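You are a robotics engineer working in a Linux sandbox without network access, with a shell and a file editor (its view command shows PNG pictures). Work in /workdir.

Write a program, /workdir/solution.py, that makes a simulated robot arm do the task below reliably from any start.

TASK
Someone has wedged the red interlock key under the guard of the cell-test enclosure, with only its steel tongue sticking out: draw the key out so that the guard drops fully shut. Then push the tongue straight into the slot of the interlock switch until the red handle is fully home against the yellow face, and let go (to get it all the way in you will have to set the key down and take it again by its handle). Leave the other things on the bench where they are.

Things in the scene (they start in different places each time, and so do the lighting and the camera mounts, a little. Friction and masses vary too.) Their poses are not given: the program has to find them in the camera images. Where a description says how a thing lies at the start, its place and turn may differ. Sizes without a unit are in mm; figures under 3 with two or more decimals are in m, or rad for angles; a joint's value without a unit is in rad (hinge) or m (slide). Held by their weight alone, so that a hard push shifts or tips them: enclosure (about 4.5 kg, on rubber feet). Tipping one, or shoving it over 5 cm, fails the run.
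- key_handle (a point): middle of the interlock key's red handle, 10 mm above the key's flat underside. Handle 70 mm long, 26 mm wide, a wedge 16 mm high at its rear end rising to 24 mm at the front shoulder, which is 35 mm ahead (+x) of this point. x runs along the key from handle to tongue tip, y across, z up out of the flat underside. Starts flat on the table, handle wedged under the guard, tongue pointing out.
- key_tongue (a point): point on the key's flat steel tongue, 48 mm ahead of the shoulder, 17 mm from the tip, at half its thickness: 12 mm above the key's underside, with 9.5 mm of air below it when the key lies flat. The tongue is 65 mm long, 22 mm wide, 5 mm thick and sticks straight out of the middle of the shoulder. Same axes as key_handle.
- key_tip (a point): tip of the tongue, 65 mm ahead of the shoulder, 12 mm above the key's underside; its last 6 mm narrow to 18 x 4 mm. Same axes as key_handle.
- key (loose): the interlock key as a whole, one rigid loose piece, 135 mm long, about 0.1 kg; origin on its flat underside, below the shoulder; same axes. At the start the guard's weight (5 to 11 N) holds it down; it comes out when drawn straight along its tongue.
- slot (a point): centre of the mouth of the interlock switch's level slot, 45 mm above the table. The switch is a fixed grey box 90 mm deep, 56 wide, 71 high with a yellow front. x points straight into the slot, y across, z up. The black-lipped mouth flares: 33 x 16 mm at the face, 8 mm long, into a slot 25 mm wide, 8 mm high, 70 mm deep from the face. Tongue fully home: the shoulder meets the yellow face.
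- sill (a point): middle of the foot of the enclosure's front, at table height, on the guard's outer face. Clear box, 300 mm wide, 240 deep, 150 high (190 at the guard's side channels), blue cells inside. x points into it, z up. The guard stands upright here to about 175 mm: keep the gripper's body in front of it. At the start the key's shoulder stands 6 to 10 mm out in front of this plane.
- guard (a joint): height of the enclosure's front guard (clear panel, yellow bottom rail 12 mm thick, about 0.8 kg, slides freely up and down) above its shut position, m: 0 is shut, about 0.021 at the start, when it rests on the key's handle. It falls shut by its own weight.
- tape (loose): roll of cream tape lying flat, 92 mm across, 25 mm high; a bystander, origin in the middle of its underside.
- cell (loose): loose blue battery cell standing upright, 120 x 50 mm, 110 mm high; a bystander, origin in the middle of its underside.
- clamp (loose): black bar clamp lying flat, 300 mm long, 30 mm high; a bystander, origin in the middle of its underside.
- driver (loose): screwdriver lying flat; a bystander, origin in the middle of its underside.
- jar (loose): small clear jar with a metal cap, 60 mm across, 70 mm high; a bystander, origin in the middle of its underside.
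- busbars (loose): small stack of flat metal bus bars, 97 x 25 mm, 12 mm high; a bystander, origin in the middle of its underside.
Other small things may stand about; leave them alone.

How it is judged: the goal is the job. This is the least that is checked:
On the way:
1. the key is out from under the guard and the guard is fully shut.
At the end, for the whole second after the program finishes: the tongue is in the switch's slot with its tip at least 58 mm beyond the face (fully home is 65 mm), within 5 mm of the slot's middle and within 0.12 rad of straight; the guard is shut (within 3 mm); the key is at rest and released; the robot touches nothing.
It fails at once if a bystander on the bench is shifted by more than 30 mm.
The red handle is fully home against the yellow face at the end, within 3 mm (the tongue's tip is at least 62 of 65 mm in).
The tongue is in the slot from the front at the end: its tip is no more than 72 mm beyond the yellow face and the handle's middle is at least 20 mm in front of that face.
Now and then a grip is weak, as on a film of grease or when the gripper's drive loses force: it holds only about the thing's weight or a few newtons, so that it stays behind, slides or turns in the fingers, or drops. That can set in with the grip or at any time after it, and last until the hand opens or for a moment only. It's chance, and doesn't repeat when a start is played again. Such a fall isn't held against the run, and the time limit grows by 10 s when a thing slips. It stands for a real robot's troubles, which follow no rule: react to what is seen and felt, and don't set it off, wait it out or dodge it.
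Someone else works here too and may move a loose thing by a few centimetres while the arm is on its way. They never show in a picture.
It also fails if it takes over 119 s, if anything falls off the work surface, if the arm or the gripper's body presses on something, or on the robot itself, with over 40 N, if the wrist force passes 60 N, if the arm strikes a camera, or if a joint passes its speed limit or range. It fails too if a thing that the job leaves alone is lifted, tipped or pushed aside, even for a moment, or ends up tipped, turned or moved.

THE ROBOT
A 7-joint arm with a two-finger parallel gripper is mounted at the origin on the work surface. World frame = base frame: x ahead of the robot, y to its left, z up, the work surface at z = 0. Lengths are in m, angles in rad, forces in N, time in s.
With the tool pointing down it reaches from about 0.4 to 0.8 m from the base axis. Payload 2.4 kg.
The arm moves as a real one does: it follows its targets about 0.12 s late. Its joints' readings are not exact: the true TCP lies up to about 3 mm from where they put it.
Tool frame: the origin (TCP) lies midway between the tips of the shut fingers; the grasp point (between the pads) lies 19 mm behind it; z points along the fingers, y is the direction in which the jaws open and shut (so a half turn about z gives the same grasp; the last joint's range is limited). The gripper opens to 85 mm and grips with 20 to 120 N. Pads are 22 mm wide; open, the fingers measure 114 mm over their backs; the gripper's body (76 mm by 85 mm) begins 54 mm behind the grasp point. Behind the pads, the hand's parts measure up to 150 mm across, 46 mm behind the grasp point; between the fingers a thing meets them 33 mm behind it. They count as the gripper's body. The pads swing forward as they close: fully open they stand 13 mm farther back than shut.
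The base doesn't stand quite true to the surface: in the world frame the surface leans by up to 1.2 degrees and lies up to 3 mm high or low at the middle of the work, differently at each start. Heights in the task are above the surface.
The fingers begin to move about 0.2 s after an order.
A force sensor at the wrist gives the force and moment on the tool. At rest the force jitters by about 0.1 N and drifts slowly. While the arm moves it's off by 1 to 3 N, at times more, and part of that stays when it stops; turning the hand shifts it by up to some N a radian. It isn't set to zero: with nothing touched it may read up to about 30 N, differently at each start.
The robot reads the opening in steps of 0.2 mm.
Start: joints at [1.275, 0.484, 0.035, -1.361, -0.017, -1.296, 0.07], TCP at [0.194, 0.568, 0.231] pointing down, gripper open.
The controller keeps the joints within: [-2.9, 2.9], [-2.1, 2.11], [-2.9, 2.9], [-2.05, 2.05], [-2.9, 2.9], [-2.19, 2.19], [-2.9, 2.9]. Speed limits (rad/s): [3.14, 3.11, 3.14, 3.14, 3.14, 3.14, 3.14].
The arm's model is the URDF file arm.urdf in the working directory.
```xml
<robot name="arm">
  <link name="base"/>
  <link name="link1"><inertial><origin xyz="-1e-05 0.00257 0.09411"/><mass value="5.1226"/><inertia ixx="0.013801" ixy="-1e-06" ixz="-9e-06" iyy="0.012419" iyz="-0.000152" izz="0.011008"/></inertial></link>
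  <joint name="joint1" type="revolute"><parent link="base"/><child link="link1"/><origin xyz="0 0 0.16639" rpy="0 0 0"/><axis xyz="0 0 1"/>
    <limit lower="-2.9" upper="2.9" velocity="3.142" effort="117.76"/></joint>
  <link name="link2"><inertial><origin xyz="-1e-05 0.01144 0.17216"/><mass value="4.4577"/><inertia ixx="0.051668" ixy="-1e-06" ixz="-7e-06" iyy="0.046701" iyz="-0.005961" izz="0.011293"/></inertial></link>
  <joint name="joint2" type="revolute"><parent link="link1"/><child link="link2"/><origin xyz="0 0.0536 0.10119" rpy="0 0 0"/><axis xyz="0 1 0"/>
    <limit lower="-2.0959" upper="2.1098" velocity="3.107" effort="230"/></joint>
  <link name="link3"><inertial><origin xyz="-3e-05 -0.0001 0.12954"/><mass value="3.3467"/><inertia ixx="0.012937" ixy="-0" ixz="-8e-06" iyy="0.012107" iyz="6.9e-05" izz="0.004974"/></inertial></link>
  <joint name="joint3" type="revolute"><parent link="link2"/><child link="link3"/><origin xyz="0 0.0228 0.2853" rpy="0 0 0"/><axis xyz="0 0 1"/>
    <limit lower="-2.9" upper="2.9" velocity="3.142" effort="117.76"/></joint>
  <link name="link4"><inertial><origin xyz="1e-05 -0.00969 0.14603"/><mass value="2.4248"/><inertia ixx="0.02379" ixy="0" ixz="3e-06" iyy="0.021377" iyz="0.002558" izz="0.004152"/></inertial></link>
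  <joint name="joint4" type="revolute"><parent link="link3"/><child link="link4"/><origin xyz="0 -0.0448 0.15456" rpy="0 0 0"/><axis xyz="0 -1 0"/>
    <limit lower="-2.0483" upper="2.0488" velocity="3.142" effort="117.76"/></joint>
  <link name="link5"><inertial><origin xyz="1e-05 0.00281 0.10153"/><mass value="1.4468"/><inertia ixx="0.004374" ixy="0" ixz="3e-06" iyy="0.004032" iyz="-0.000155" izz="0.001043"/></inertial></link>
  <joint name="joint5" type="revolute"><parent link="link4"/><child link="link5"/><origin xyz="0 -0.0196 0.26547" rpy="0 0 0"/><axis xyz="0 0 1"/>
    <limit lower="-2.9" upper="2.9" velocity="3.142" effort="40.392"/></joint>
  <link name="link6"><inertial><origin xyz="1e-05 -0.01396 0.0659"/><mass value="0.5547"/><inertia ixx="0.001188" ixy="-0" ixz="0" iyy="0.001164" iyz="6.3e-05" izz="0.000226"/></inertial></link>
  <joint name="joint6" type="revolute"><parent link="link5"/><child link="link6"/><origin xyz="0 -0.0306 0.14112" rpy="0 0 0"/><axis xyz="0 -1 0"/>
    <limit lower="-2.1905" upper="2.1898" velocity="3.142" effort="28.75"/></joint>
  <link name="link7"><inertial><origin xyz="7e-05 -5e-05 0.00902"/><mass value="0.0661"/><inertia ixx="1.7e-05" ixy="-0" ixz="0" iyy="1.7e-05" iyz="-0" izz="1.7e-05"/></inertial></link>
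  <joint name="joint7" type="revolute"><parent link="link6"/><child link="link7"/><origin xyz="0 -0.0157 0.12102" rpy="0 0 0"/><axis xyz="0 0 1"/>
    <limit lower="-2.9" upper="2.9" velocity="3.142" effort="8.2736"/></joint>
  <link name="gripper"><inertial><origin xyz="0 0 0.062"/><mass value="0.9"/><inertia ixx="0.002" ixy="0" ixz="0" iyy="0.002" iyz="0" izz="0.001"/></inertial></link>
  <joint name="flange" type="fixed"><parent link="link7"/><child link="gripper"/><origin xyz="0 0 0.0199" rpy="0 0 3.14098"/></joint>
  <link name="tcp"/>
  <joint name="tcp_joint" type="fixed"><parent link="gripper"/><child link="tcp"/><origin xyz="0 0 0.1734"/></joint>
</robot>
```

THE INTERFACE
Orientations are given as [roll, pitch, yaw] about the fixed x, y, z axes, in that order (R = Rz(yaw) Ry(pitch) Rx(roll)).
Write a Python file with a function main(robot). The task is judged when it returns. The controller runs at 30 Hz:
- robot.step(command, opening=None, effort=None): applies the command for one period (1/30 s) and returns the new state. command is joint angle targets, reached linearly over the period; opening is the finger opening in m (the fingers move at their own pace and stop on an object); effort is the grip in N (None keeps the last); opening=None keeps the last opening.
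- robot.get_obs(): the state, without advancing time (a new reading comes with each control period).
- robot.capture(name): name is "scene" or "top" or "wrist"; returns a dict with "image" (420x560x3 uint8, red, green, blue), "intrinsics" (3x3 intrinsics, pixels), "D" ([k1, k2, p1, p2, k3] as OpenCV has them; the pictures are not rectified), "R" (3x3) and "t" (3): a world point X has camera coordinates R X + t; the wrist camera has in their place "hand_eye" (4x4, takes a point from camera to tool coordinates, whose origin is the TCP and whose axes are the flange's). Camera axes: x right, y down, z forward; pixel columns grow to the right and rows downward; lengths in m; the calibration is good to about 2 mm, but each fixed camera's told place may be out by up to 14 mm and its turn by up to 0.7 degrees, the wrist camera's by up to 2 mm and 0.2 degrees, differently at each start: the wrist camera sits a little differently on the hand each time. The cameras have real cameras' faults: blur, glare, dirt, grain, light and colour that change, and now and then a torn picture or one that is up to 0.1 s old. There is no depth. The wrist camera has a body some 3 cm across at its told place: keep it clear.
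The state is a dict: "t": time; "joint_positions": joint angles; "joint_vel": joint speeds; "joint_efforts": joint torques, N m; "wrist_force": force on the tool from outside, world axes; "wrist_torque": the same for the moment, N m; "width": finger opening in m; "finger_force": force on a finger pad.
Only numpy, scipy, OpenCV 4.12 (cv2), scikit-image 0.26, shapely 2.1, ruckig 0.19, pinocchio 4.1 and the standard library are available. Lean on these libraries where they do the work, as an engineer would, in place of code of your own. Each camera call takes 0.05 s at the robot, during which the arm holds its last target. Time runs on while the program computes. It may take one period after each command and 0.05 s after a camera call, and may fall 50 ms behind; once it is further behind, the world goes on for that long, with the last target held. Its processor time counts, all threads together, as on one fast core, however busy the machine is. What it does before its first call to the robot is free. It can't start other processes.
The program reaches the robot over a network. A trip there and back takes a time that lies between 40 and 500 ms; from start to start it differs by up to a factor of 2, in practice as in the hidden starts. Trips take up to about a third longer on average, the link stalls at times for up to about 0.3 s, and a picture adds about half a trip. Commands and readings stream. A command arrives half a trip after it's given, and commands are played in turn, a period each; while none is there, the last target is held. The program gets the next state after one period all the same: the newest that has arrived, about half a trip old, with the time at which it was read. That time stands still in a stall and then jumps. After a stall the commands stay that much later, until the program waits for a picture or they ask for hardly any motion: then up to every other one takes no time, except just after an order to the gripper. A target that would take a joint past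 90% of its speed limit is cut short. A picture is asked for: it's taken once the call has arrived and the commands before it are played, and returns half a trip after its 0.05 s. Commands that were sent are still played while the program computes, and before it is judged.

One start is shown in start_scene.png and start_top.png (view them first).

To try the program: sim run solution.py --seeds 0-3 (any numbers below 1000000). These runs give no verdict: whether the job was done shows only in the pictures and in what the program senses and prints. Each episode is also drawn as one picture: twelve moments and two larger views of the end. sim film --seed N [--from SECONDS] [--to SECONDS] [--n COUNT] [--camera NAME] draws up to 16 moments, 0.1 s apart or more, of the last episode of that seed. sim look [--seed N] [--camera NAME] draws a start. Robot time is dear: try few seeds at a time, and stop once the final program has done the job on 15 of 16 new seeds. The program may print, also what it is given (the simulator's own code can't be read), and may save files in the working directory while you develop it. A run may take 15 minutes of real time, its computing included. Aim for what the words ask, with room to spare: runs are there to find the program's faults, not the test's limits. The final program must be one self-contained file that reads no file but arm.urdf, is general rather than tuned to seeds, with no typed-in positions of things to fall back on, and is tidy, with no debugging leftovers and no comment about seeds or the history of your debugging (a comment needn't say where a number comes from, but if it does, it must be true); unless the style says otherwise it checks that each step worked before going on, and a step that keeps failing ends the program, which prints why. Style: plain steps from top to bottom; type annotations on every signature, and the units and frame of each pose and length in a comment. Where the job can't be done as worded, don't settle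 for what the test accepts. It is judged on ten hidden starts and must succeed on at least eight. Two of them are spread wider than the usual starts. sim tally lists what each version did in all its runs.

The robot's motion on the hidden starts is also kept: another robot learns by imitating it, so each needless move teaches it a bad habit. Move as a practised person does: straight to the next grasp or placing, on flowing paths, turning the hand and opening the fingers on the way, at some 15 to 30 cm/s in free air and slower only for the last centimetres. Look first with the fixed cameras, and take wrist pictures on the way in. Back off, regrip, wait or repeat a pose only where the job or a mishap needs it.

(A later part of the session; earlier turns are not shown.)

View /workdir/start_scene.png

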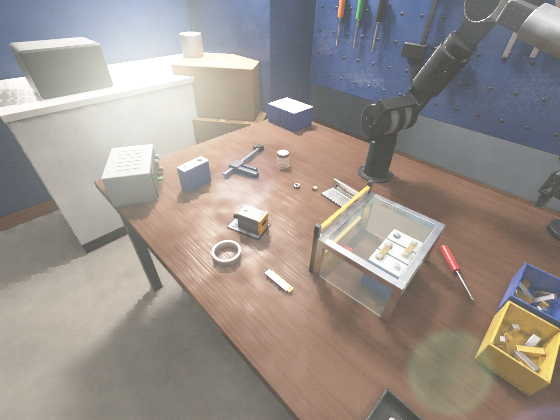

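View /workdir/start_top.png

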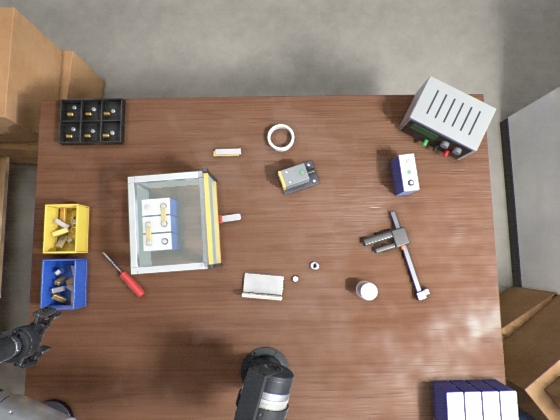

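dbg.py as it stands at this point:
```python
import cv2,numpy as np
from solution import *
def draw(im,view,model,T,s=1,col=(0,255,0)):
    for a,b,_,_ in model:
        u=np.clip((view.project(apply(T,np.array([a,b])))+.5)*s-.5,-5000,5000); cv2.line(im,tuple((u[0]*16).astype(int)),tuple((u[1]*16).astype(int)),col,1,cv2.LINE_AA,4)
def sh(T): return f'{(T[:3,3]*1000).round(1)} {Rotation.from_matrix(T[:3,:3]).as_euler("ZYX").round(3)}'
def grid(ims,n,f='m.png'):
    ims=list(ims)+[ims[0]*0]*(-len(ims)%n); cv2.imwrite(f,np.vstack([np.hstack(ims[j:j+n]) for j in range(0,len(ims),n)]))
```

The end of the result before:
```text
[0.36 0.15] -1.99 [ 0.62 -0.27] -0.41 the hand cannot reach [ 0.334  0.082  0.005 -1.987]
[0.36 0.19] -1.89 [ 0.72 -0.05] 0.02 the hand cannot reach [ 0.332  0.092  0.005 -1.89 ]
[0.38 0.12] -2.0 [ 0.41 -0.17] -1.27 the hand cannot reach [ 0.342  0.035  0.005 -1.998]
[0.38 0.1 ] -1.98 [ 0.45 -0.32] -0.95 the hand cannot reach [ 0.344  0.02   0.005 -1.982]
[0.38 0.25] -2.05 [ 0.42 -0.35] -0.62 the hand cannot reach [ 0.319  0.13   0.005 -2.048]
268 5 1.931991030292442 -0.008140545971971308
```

```bash
cd /workdir; md5sum solution.py; sim run solution.py --seeds 2000-2007 | tee f1.txt
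```

```text
ad51ec63e660a1a0441e29052c2a1cce  solution.py
seed 2000: ran (26.67 s, 0.56 s of it while the program computed)
  peaks (forces smoothed over 0.04 s; joint_speed as a share of its limit): {'wrist_N': 9.72, 'joint_speed': 0.28}
  printed:
    the key was felt to seat, but the camera cannot confirm it
    done: the key is home in the switch and the guard is shut
seed 2001: ran (24.35 s, 0.58 s of it while the program computed)
  peaks (forces smoothed over 0.04 s; joint_speed as a share of its limit): {'wrist_N': 9.88, 'joint_speed': 0.2}
  printed:
    done: the key is home in the switch and the guard is shut
seed 2002: ran (24.02 s, 0.61 s of it while the program computed)
  peaks (forces smoothed over 0.04 s; joint_speed as a share of its limit): {'wrist_N': 8.82, 'joint_speed': 0.43}
  printed:
    done: the key is home in the switch and the guard is shut
seed 2003: ran (22.91 s, 0.58 s of it while the program computed)
  peaks (forces smoothed over 0.04 s; joint_speed as a share of its limit): {'wrist_N': 10.72, 'joint_speed': 0.35}
  printed:
    done: the key is home in the switch and the guard is shut
seed 2004: ran (26.04 s, 0.56 s of it while the program computed)
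  peaks (forces smoothed over 0.04 s; joint_speed as a share of its limit): {'wrist_N': 13.5, 'joint_speed': 0.35}
  printed:
    done: the key is home in the switch and the guard is shut
seed 2005: ran (25.5 s, 0.55 s of it while the program computed)
  peaks (forces smoothed over 0.04 s; joint_speed as a share of its limit): {'wrist_N': 12.01, 'joint_speed': 0.35}
  printed:
    done: the key is home in the switch and the guard is shut
seed 2006: ran (23.67 s, 0.53 s of it while the program computed)
  peaks (forces smoothed over 0.04 s; joint_speed as a share of its limit): {'wrist_N': 10.74, 'joint_speed': 0.43}
  printed:
    done: the key is home in the switch and the guard is shut
seed 2007: ran (23.2 s, 0.58 s of it while the program computed)
  peaks (forces smoothed over 0.04 s; joint_speed as a share of its limit): {'wrist_N': 14.77, 'joint_speed': 0.56}
  printed:
    done: the key is home in the switch and the guard is shut
seed 2000 drawn, picture: /workdir/pics/film_37_2000.png
seed 2001 drawn, picture: /workdir/pics/film_37_2001.png
seed 2002 drawn, picture: /workdir/pics/film_37_2002.png
seed 2003 drawn, picture: /workdir/pics/film_37_2003.png
seed 2004 drawn, picture: /workdir/pics/film_37_2004.png
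seed 2005 drawn, picture: /workdir/pics/film_37_2005.png
seed 2006 drawn, picture: /workdir/pics/film_37_2006.png
seed 2007 drawn, picture: /workdir/pics/film_37_2007.png
8 run
```

```bash
cd /workdir; sim run solution.py --seeds 2008-2015 | tee f2.txt | grep -v drawn,; python -c "
from dbg import *
import glob
for n,r in ((0,range(2000,2008)),(1,range(2008,2016))):
    ims=[]
    for s in r:
        im=cv2.imread(sorted(glob.glob(f'pics/film_*_{s}.png'))[-1])[675:];im=np.hstack([im[:,130:480],im[:,600:]]);cv2.putText(im,str(s),(5,440),0,1,(0,255,255),2);ims.append(im)
    grid(ims,2,f'e{n}.png')"
```

View /workdir/e0.png

View /workdir/e1.png

```text
seed 2008: ran (17.1 s, 0.8 s of it while the program computed)
  peaks (forces smoothed over 0.04 s; joint_speed as a share of its limit): {'wrist_N': 1.44, 'joint_speed': 0.26}
  printed:
    stopped: the key is lost, or does not lie flat
seed 2009: ran (24.98 s, 0.58 s of it while the program computed)
  peaks (forces smoothed over 0.04 s; joint_speed as a share of its limit): {'wrist_N': 9.18, 'joint_speed': 0.5}
  printed:
    done: the key is home in the switch and the guard is shut
seed 2010: ran (35.04 s, 0.74 s of it while the program computed)
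  peaks (forces smoothed over 0.04 s; joint_speed as a share of its limit): {'wrist_N': 12.52, 'joint_speed': 0.48}
  printed:
    the key did not come out; taking the tongue again
    the key did not come out; taking the tongue again
    done: the key is home in the switch and the guard is shut
seed 2011: ran (23.46 s, 0.57 s of it while the program computed)
  peaks (forces smoothed over 0.04 s; joint_speed as a share of its limit): {'wrist_N': 17.78, 'joint_speed': 0.52}
  printed:
    done: the key is home in the switch and the guard is shut
seed 2012: ran (26.36 s, 0.54 s of it while the program computed)
  peaks (forces smoothed over 0.04 s; joint_speed as a share of its limit): {'wrist_N': 10.21, 'joint_speed': 0.36}
  printed:
    done: the key is home in the switch and the guard is shut
seed 2013: ran (25.19 s, 0.54 s of it while the program computed)
  peaks (forces smoothed over 0.04 s; joint_speed as a share of its limit): {'wrist_N': 11.5, 'joint_speed': 0.29}
  printed:
    done: the key is home in the switch and the guard is shut
seed 2014: ran (22.84 s, 0.58 s of it while the program computed)
  peaks (forces smoothed over 0.04 s; joint_speed as a share of its limit): {'wrist_N': 12.42, 'joint_speed': 0.25}
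  printed:
    done: the key is home in the switch and the guard is shut
seed 2015: ran (26.03 s, 0.56 s of it while the program computed)
  peaks (forces smoothed over 0.04 s; joint_speed as a share of its limit): {'wrist_N': 10.93, 'joint_speed': 0.26}
  printed:
    done: the key is home in the switch and the guard is shut
8 run
```

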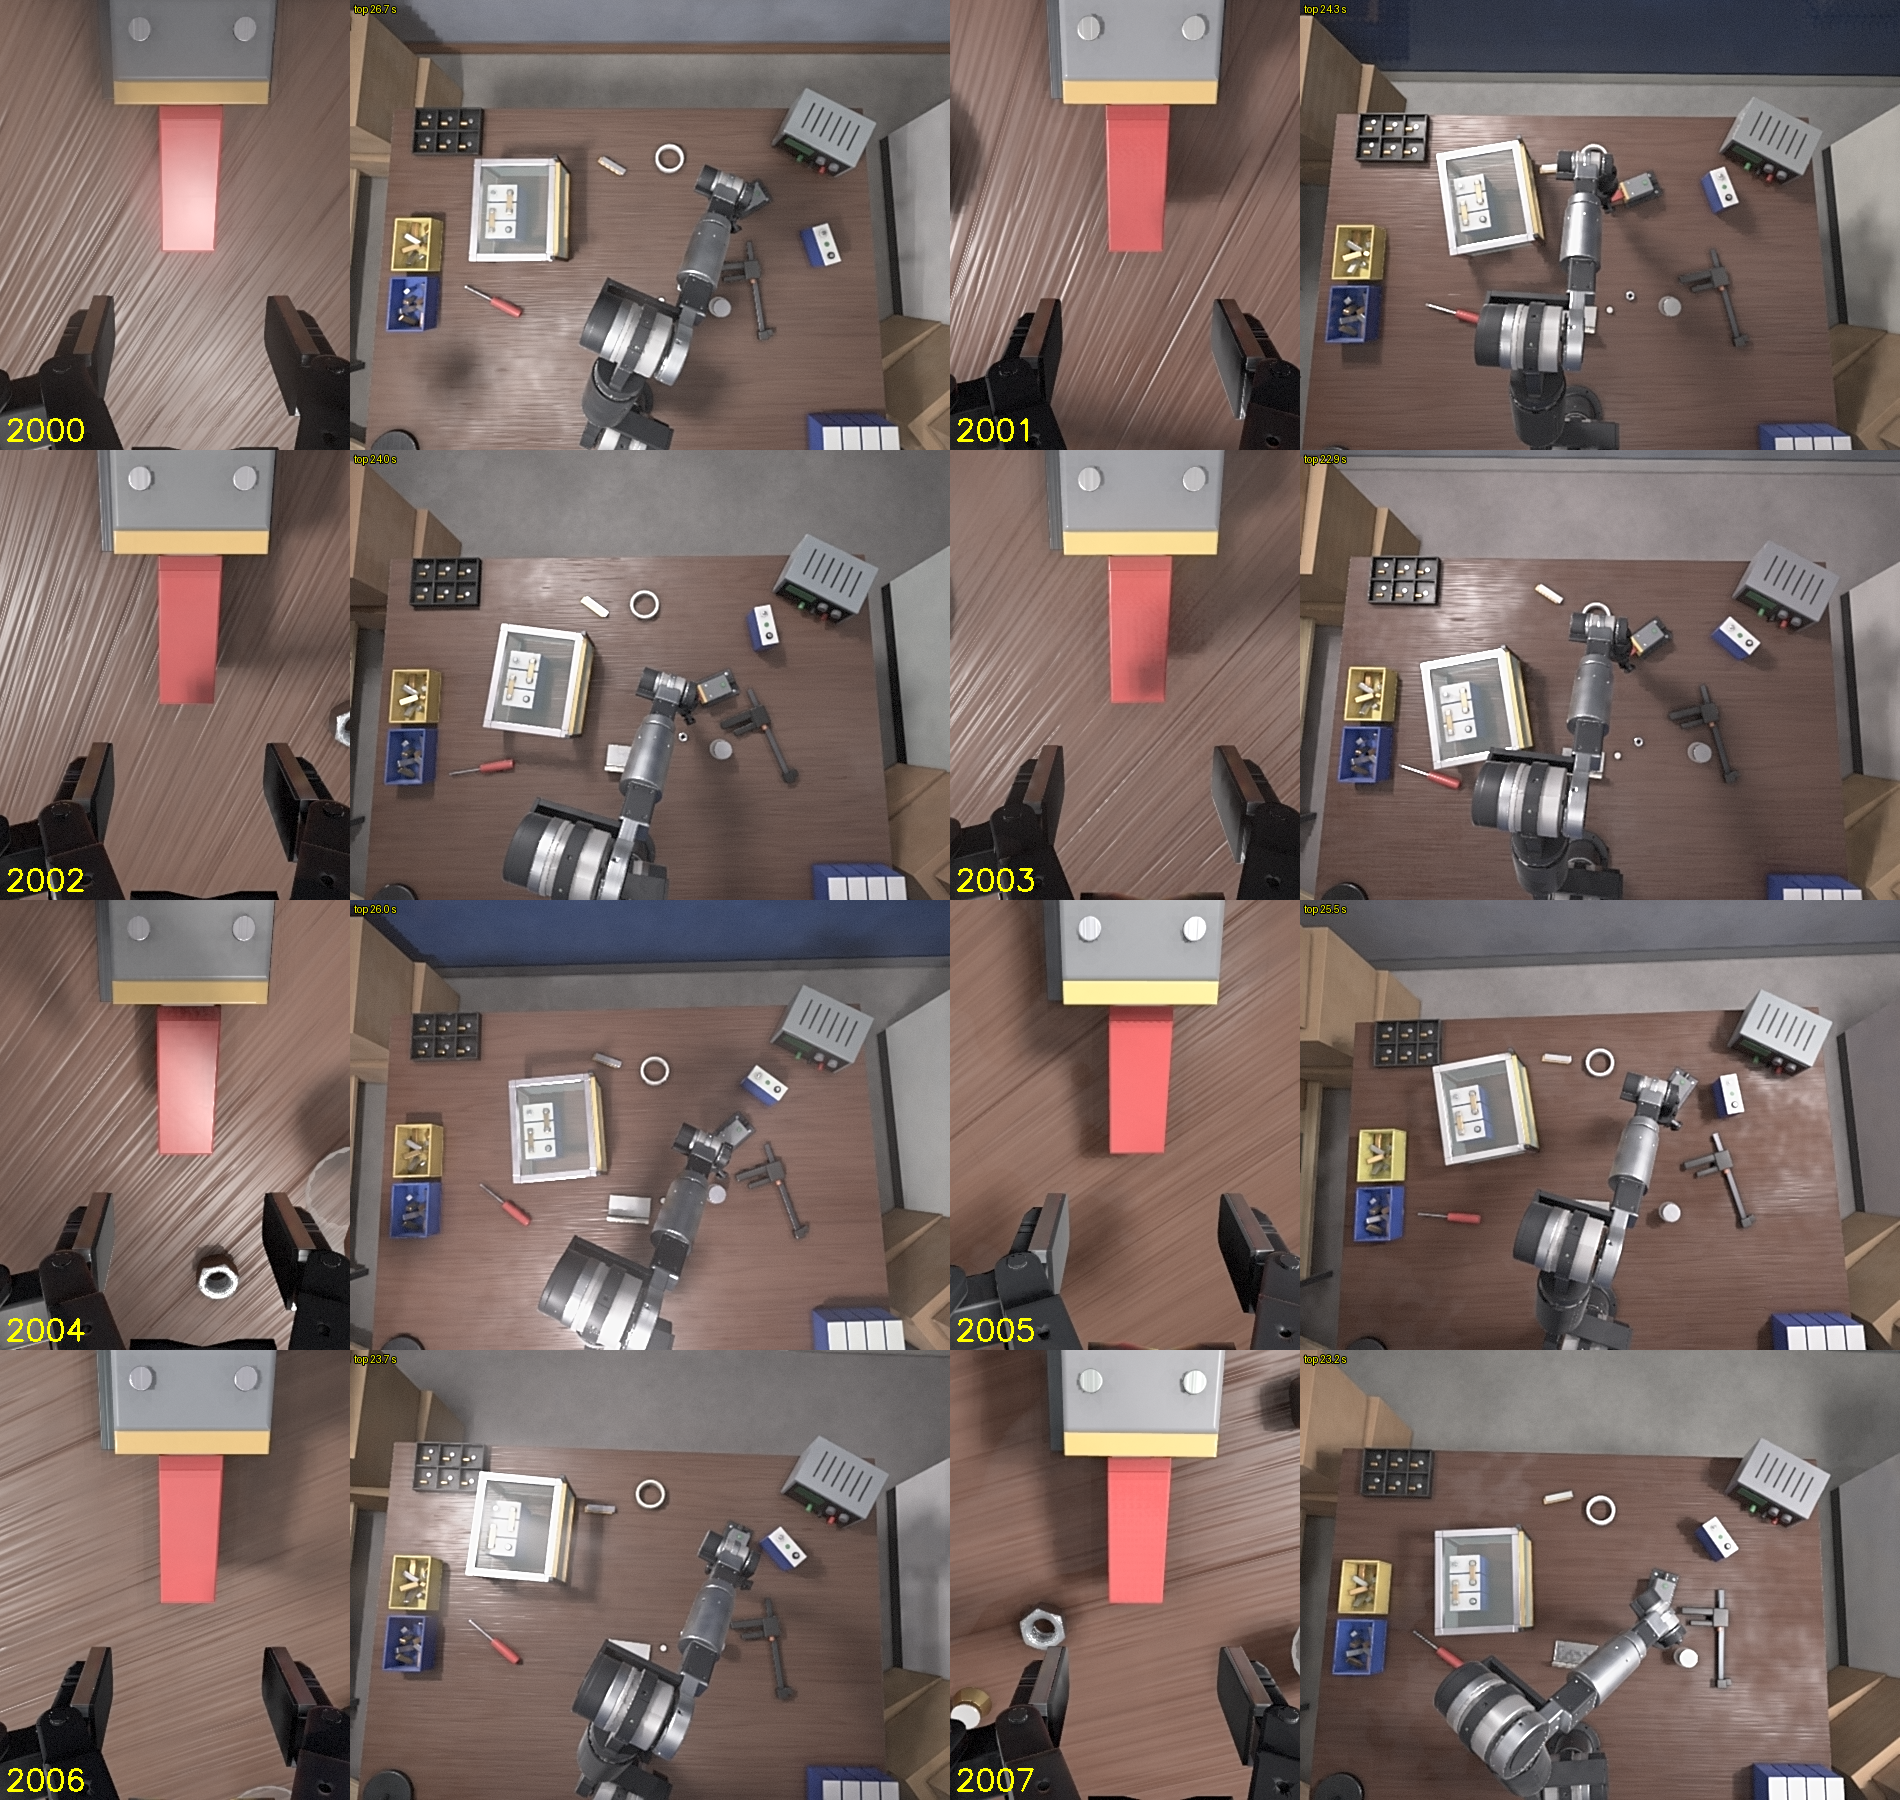

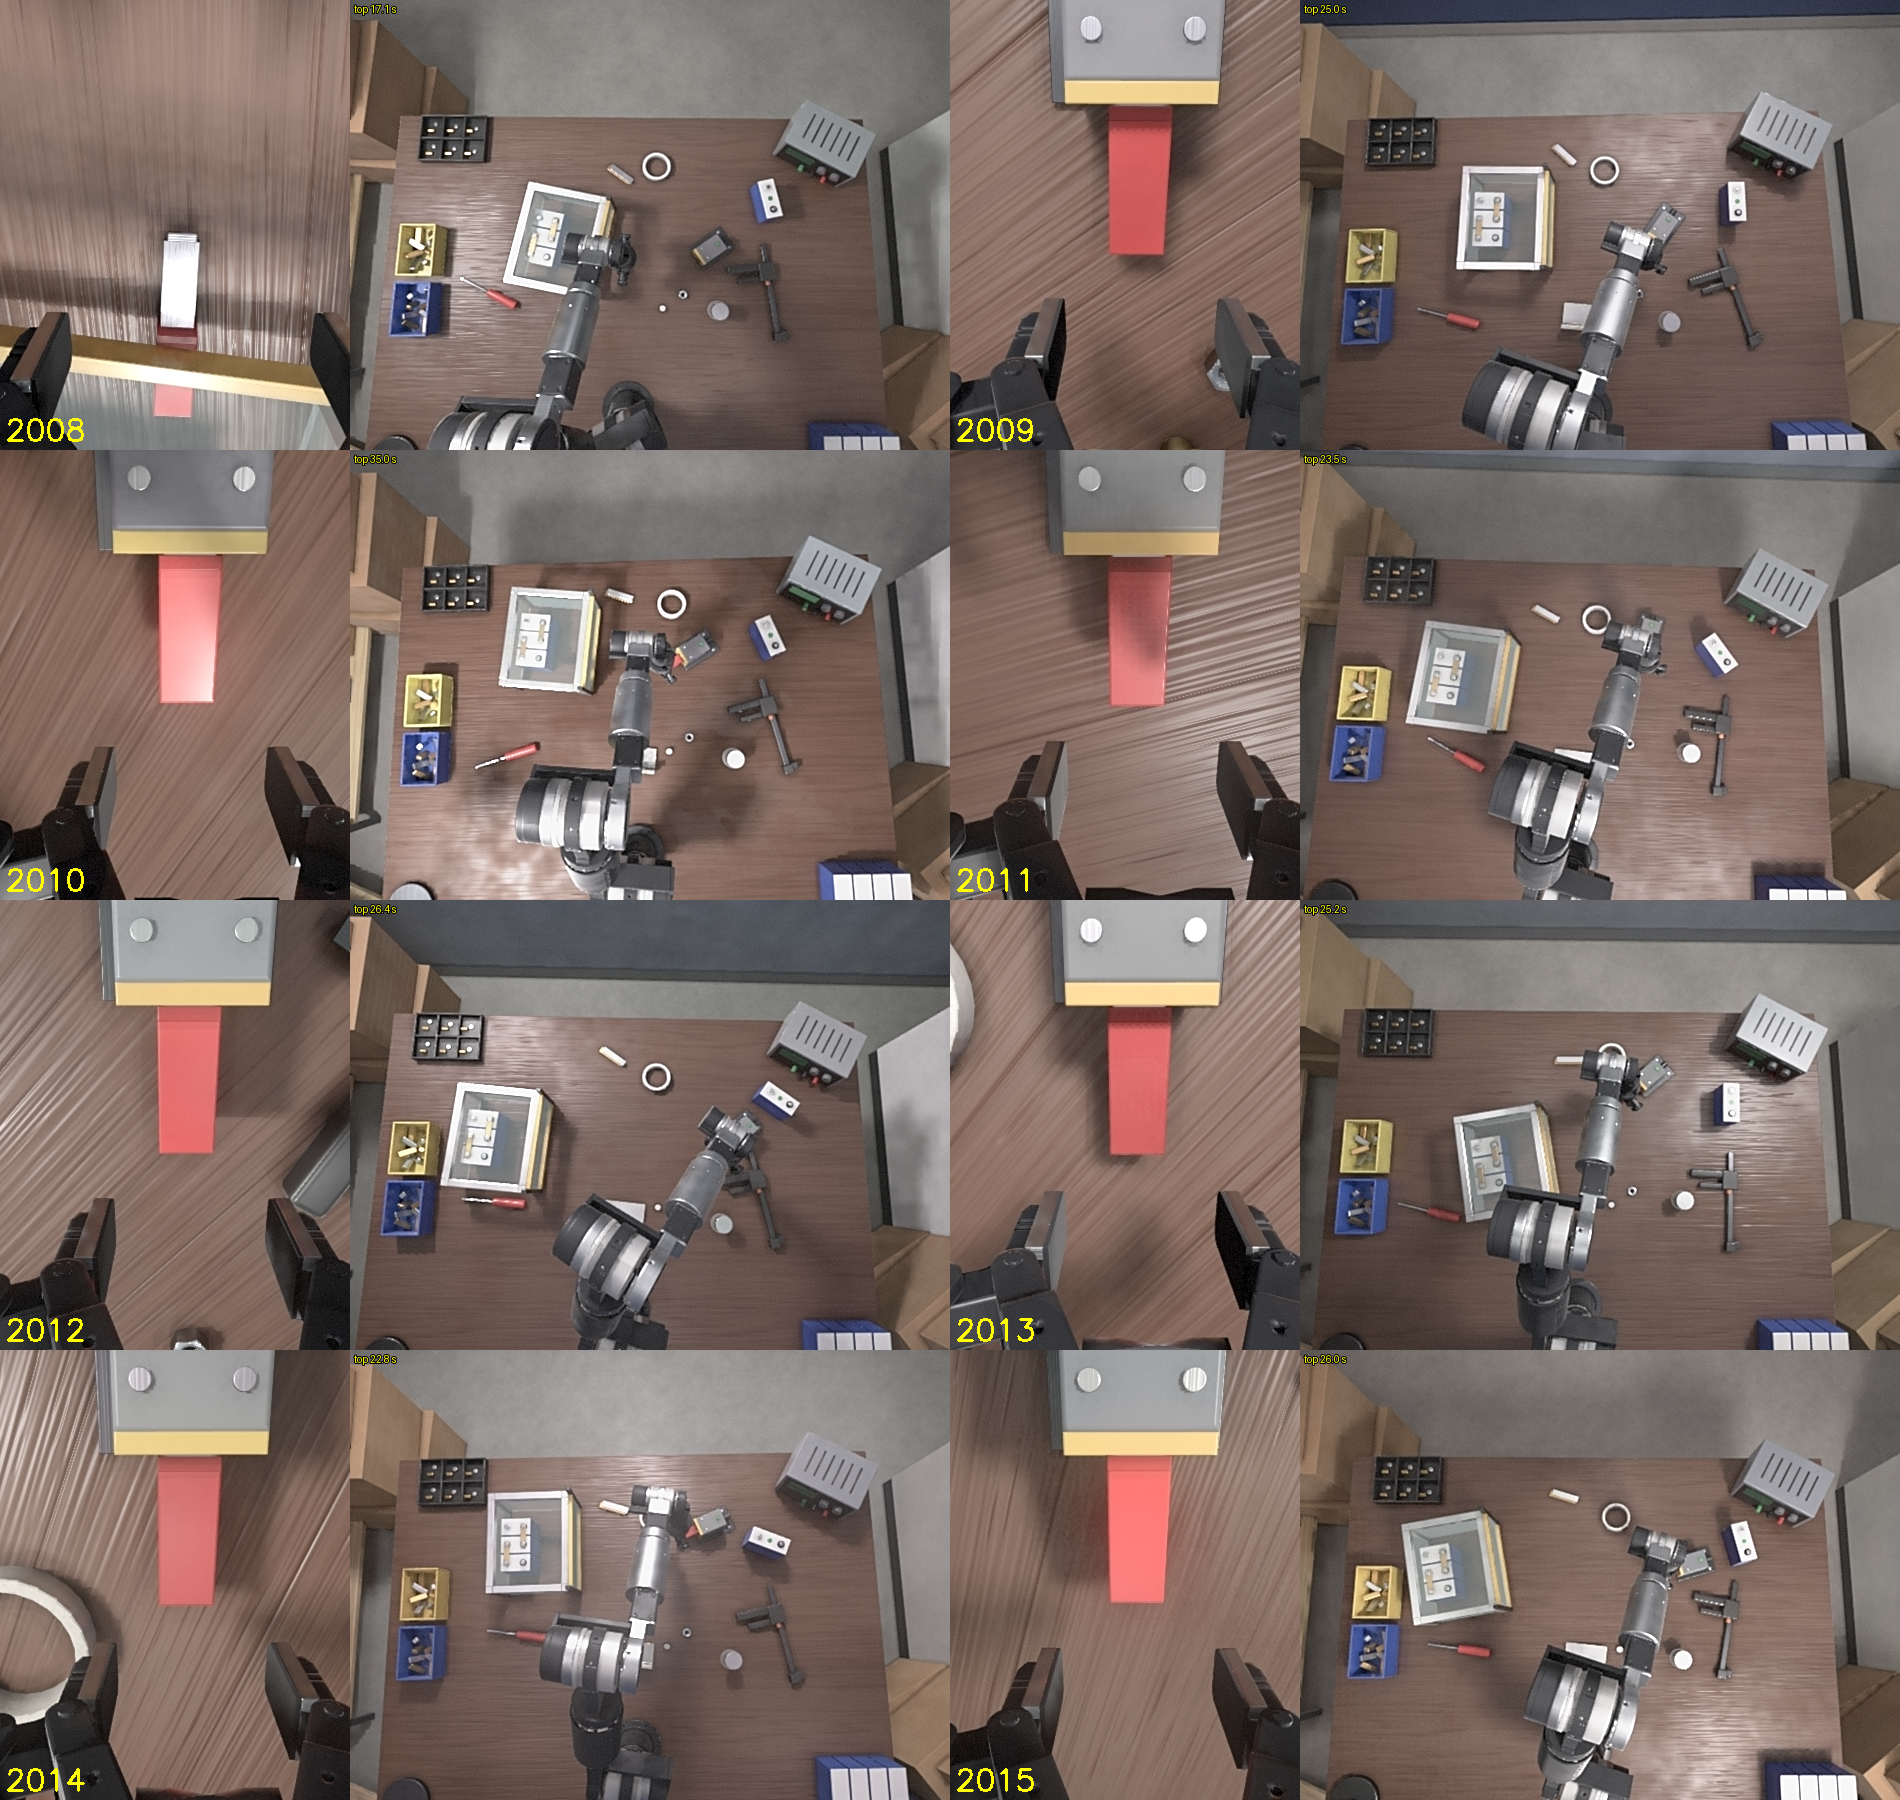

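```bash
cd /workdir; a=$(sim film --seed 2008 --from 4 --to 17 --n 8 --camera wrist | awk '{print $2}'); b=$(sim film --seed 2010 --from 5 --to 24 --n 16 --camera wrist| awk '{print $2}'); cp $a a.png; cp $b b.png; sim tally; md5sum solution.py; grep -n "seed\|sh(\|pickle" solution.py
```

View /workdir/a.png

View /workdir/b.png

```text
versions 1-1: 2 runs
version 2, probe2.py: 1 runs, on seeds 1; peak wrist force 2 N, highest fall 0 mm, largest shift of a thing to be left alone 0 mm
version 3, dev.py: 1 runs, on seeds 1; peak wrist force 26 N, highest fall 0 mm, largest shift of a thing to be left alone 0 mm
version 4, dev.py: 3 runs, on seeds 9,18-19; peak wrist force 26 N, highest fall 0 mm, largest shift of a thing to be left alone 0 mm
version 5, dev.py: 6 runs, on seeds 6,9,11,15,37,39; peak wrist force 46 N, highest fall 0 mm, largest shift of a thing to be left alone 0 mm
version 6, dev.py: 6 runs, on seeds 15,37,100-103; peak wrist force 19 N, highest fall 0 mm, largest shift of a thing to be left alone 0 mm
version 7, inj1.py: 2 runs, on seeds 104-105; peak wrist force 17 N, highest fall 67 mm, largest shift of a thing to be left alone 0 mm
version 8, inj2.py: 2 runs, on seeds 106-107; peak wrist force 12 N, highest fall 47 mm, largest shift of a thing to be left alone 0 mm
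version 9, dev.py: 3 runs, on seeds 9,38,43; peak wrist force 13 N, highest fall 0 mm, largest shift of a thing to be left alone 0 mm
version 10, inj3.py: 1 runs, on seeds 1; peak wrist force 49 N, highest fall 35 mm, largest shift of a thing to be left alone 0 mm
version 11, inj3.py: 1 runs, on seeds 1; peak wrist force 38 N, highest fall 2 mm, largest shift of a thing to be left alone 0 mm
version 12, inj4.py: 1 runs, on seeds 108; peak wrist force 44 N, highest fall 1 mm, largest shift of a thing to be left alone 0 mm
version 13, solution.py as it stands: 16 runs, on seeds 2000-2015; peak wrist force 18 N, highest fall 0 mm, largest shift of a thing to be left alone 0 mm
ad51ec63e660a1a0441e29052c2a1cce  solution.py
680:def push(arm: Arm, legs: list[tuple[Array, float]]) -> bool:
708:    return push(arm, legs + [(hand_for_home(switch, held), 0.05)])
727:            push(arm, [(hand_for_home(switch, np.linalg.inv(hand_frame(arm.hand)) @ key), 0.03)])
```

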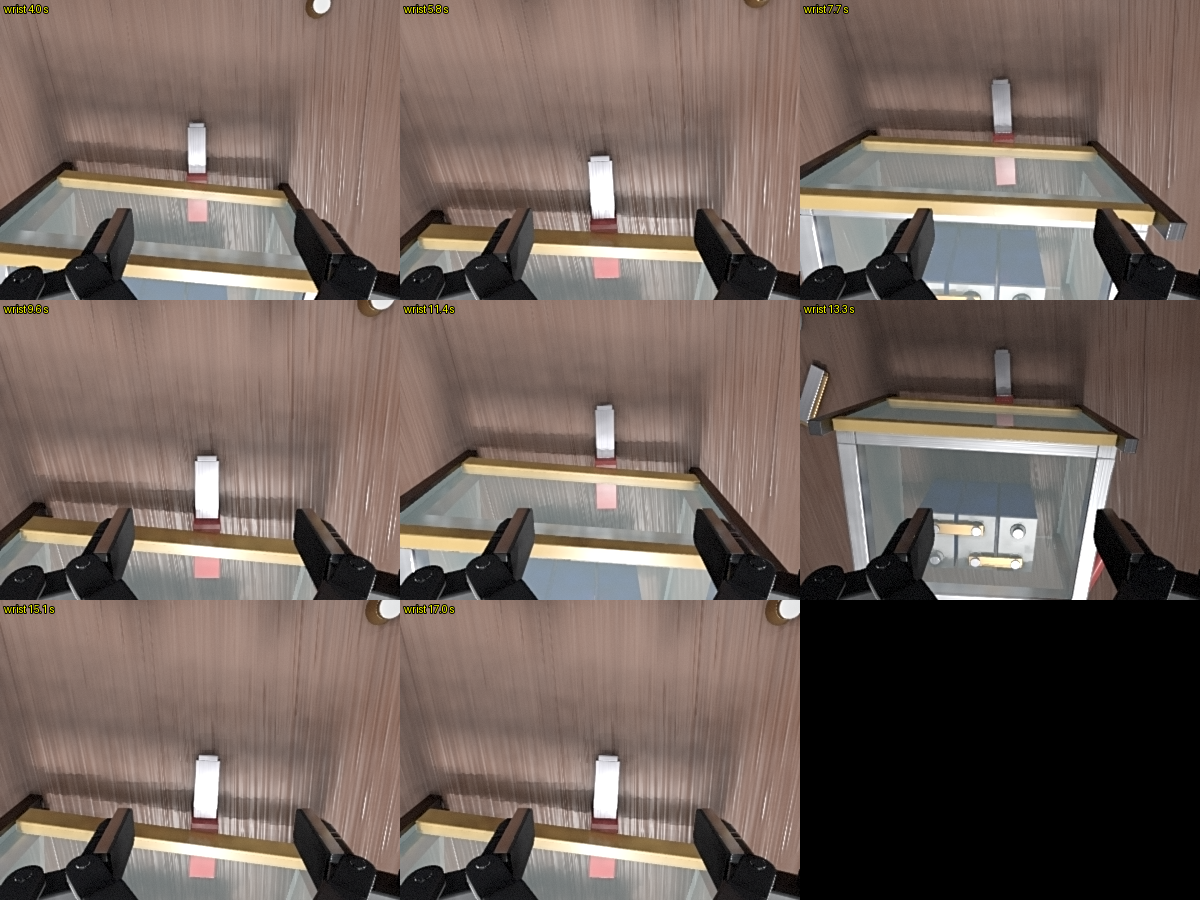

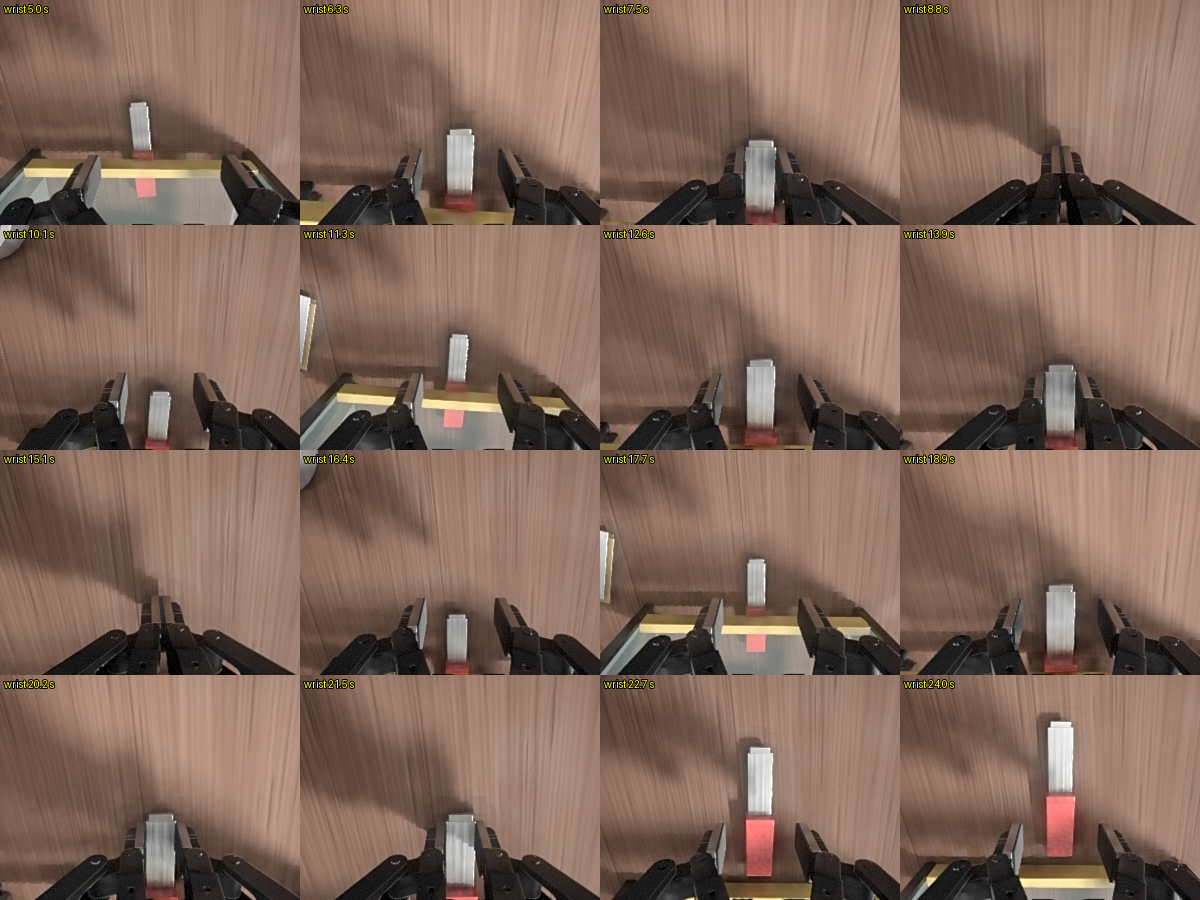

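```bash
cd /workdir && md5sum solution.py && wc -l solution.py && sim tally | tail -30
```

```text
ad51ec63e660a1a0441e29052c2a1cce  solution.py
813 solution.py
versions 1-1: 2 runs
version 2, probe2.py: 1 runs, on seeds 1; peak wrist force 2 N, highest fall 0 mm, largest shift of a thing to be left alone 0 mm
version 3, dev.py: 1 runs, on seeds 1; peak wrist force 26 N, highest fall 0 mm, largest shift of a thing to be left alone 0 mm
version 4, dev.py: 3 runs, on seeds 9,18-19; peak wrist force 26 N, highest fall 0 mm, largest shift of a thing to be left alone 0 mm
version 5, dev.py: 6 runs, on seeds 6,9,11,15,37,39; peak wrist force 46 N, highest fall 0 mm, largest shift of a thing to be left alone 0 mm
version 6, dev.py: 6 runs, on seeds 15,37,100-103; peak wrist force 19 N, highest fall 0 mm, largest shift of a thing to be left alone 0 mm
version 7, inj1.py: 2 runs, on seeds 104-105; peak wrist force 17 N, highest fall 67 mm, largest shift of a thing to be left alone 0 mm
version 8, inj2.py: 2 runs, on seeds 106-107; peak wrist force 12 N, highest fall 47 mm, largest shift of a thing to be left alone 0 mm
version 9, dev.py: 3 runs, on seeds 9,38,43; peak wrist force 13 N, highest fall 0 mm, largest shift of a thing to be left alone 0 mm
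version 10, inj3.py: 1 runs, on seeds 1; peak wrist force 49 N, highest fall 35 mm, largest shift of a thing to be left alone 0 mm
version 11, inj3.py: 1 runs, on seeds 1; peak wrist force 38 N, highest fall 2 mm, largest shift of a thing to be left alone 0 mm
version 12, inj4.py: 1 runs, on seeds 108; peak wrist force 44 N, highest fall 1 mm, largest shift of a thing to be left alone 0 mm
version 13, solution.py as it stands: 16 runs, on seeds 2000-2015; peak wrist force 18 N, highest fall 0 mm, largest shift of a thing to be left alone 0 mm
```

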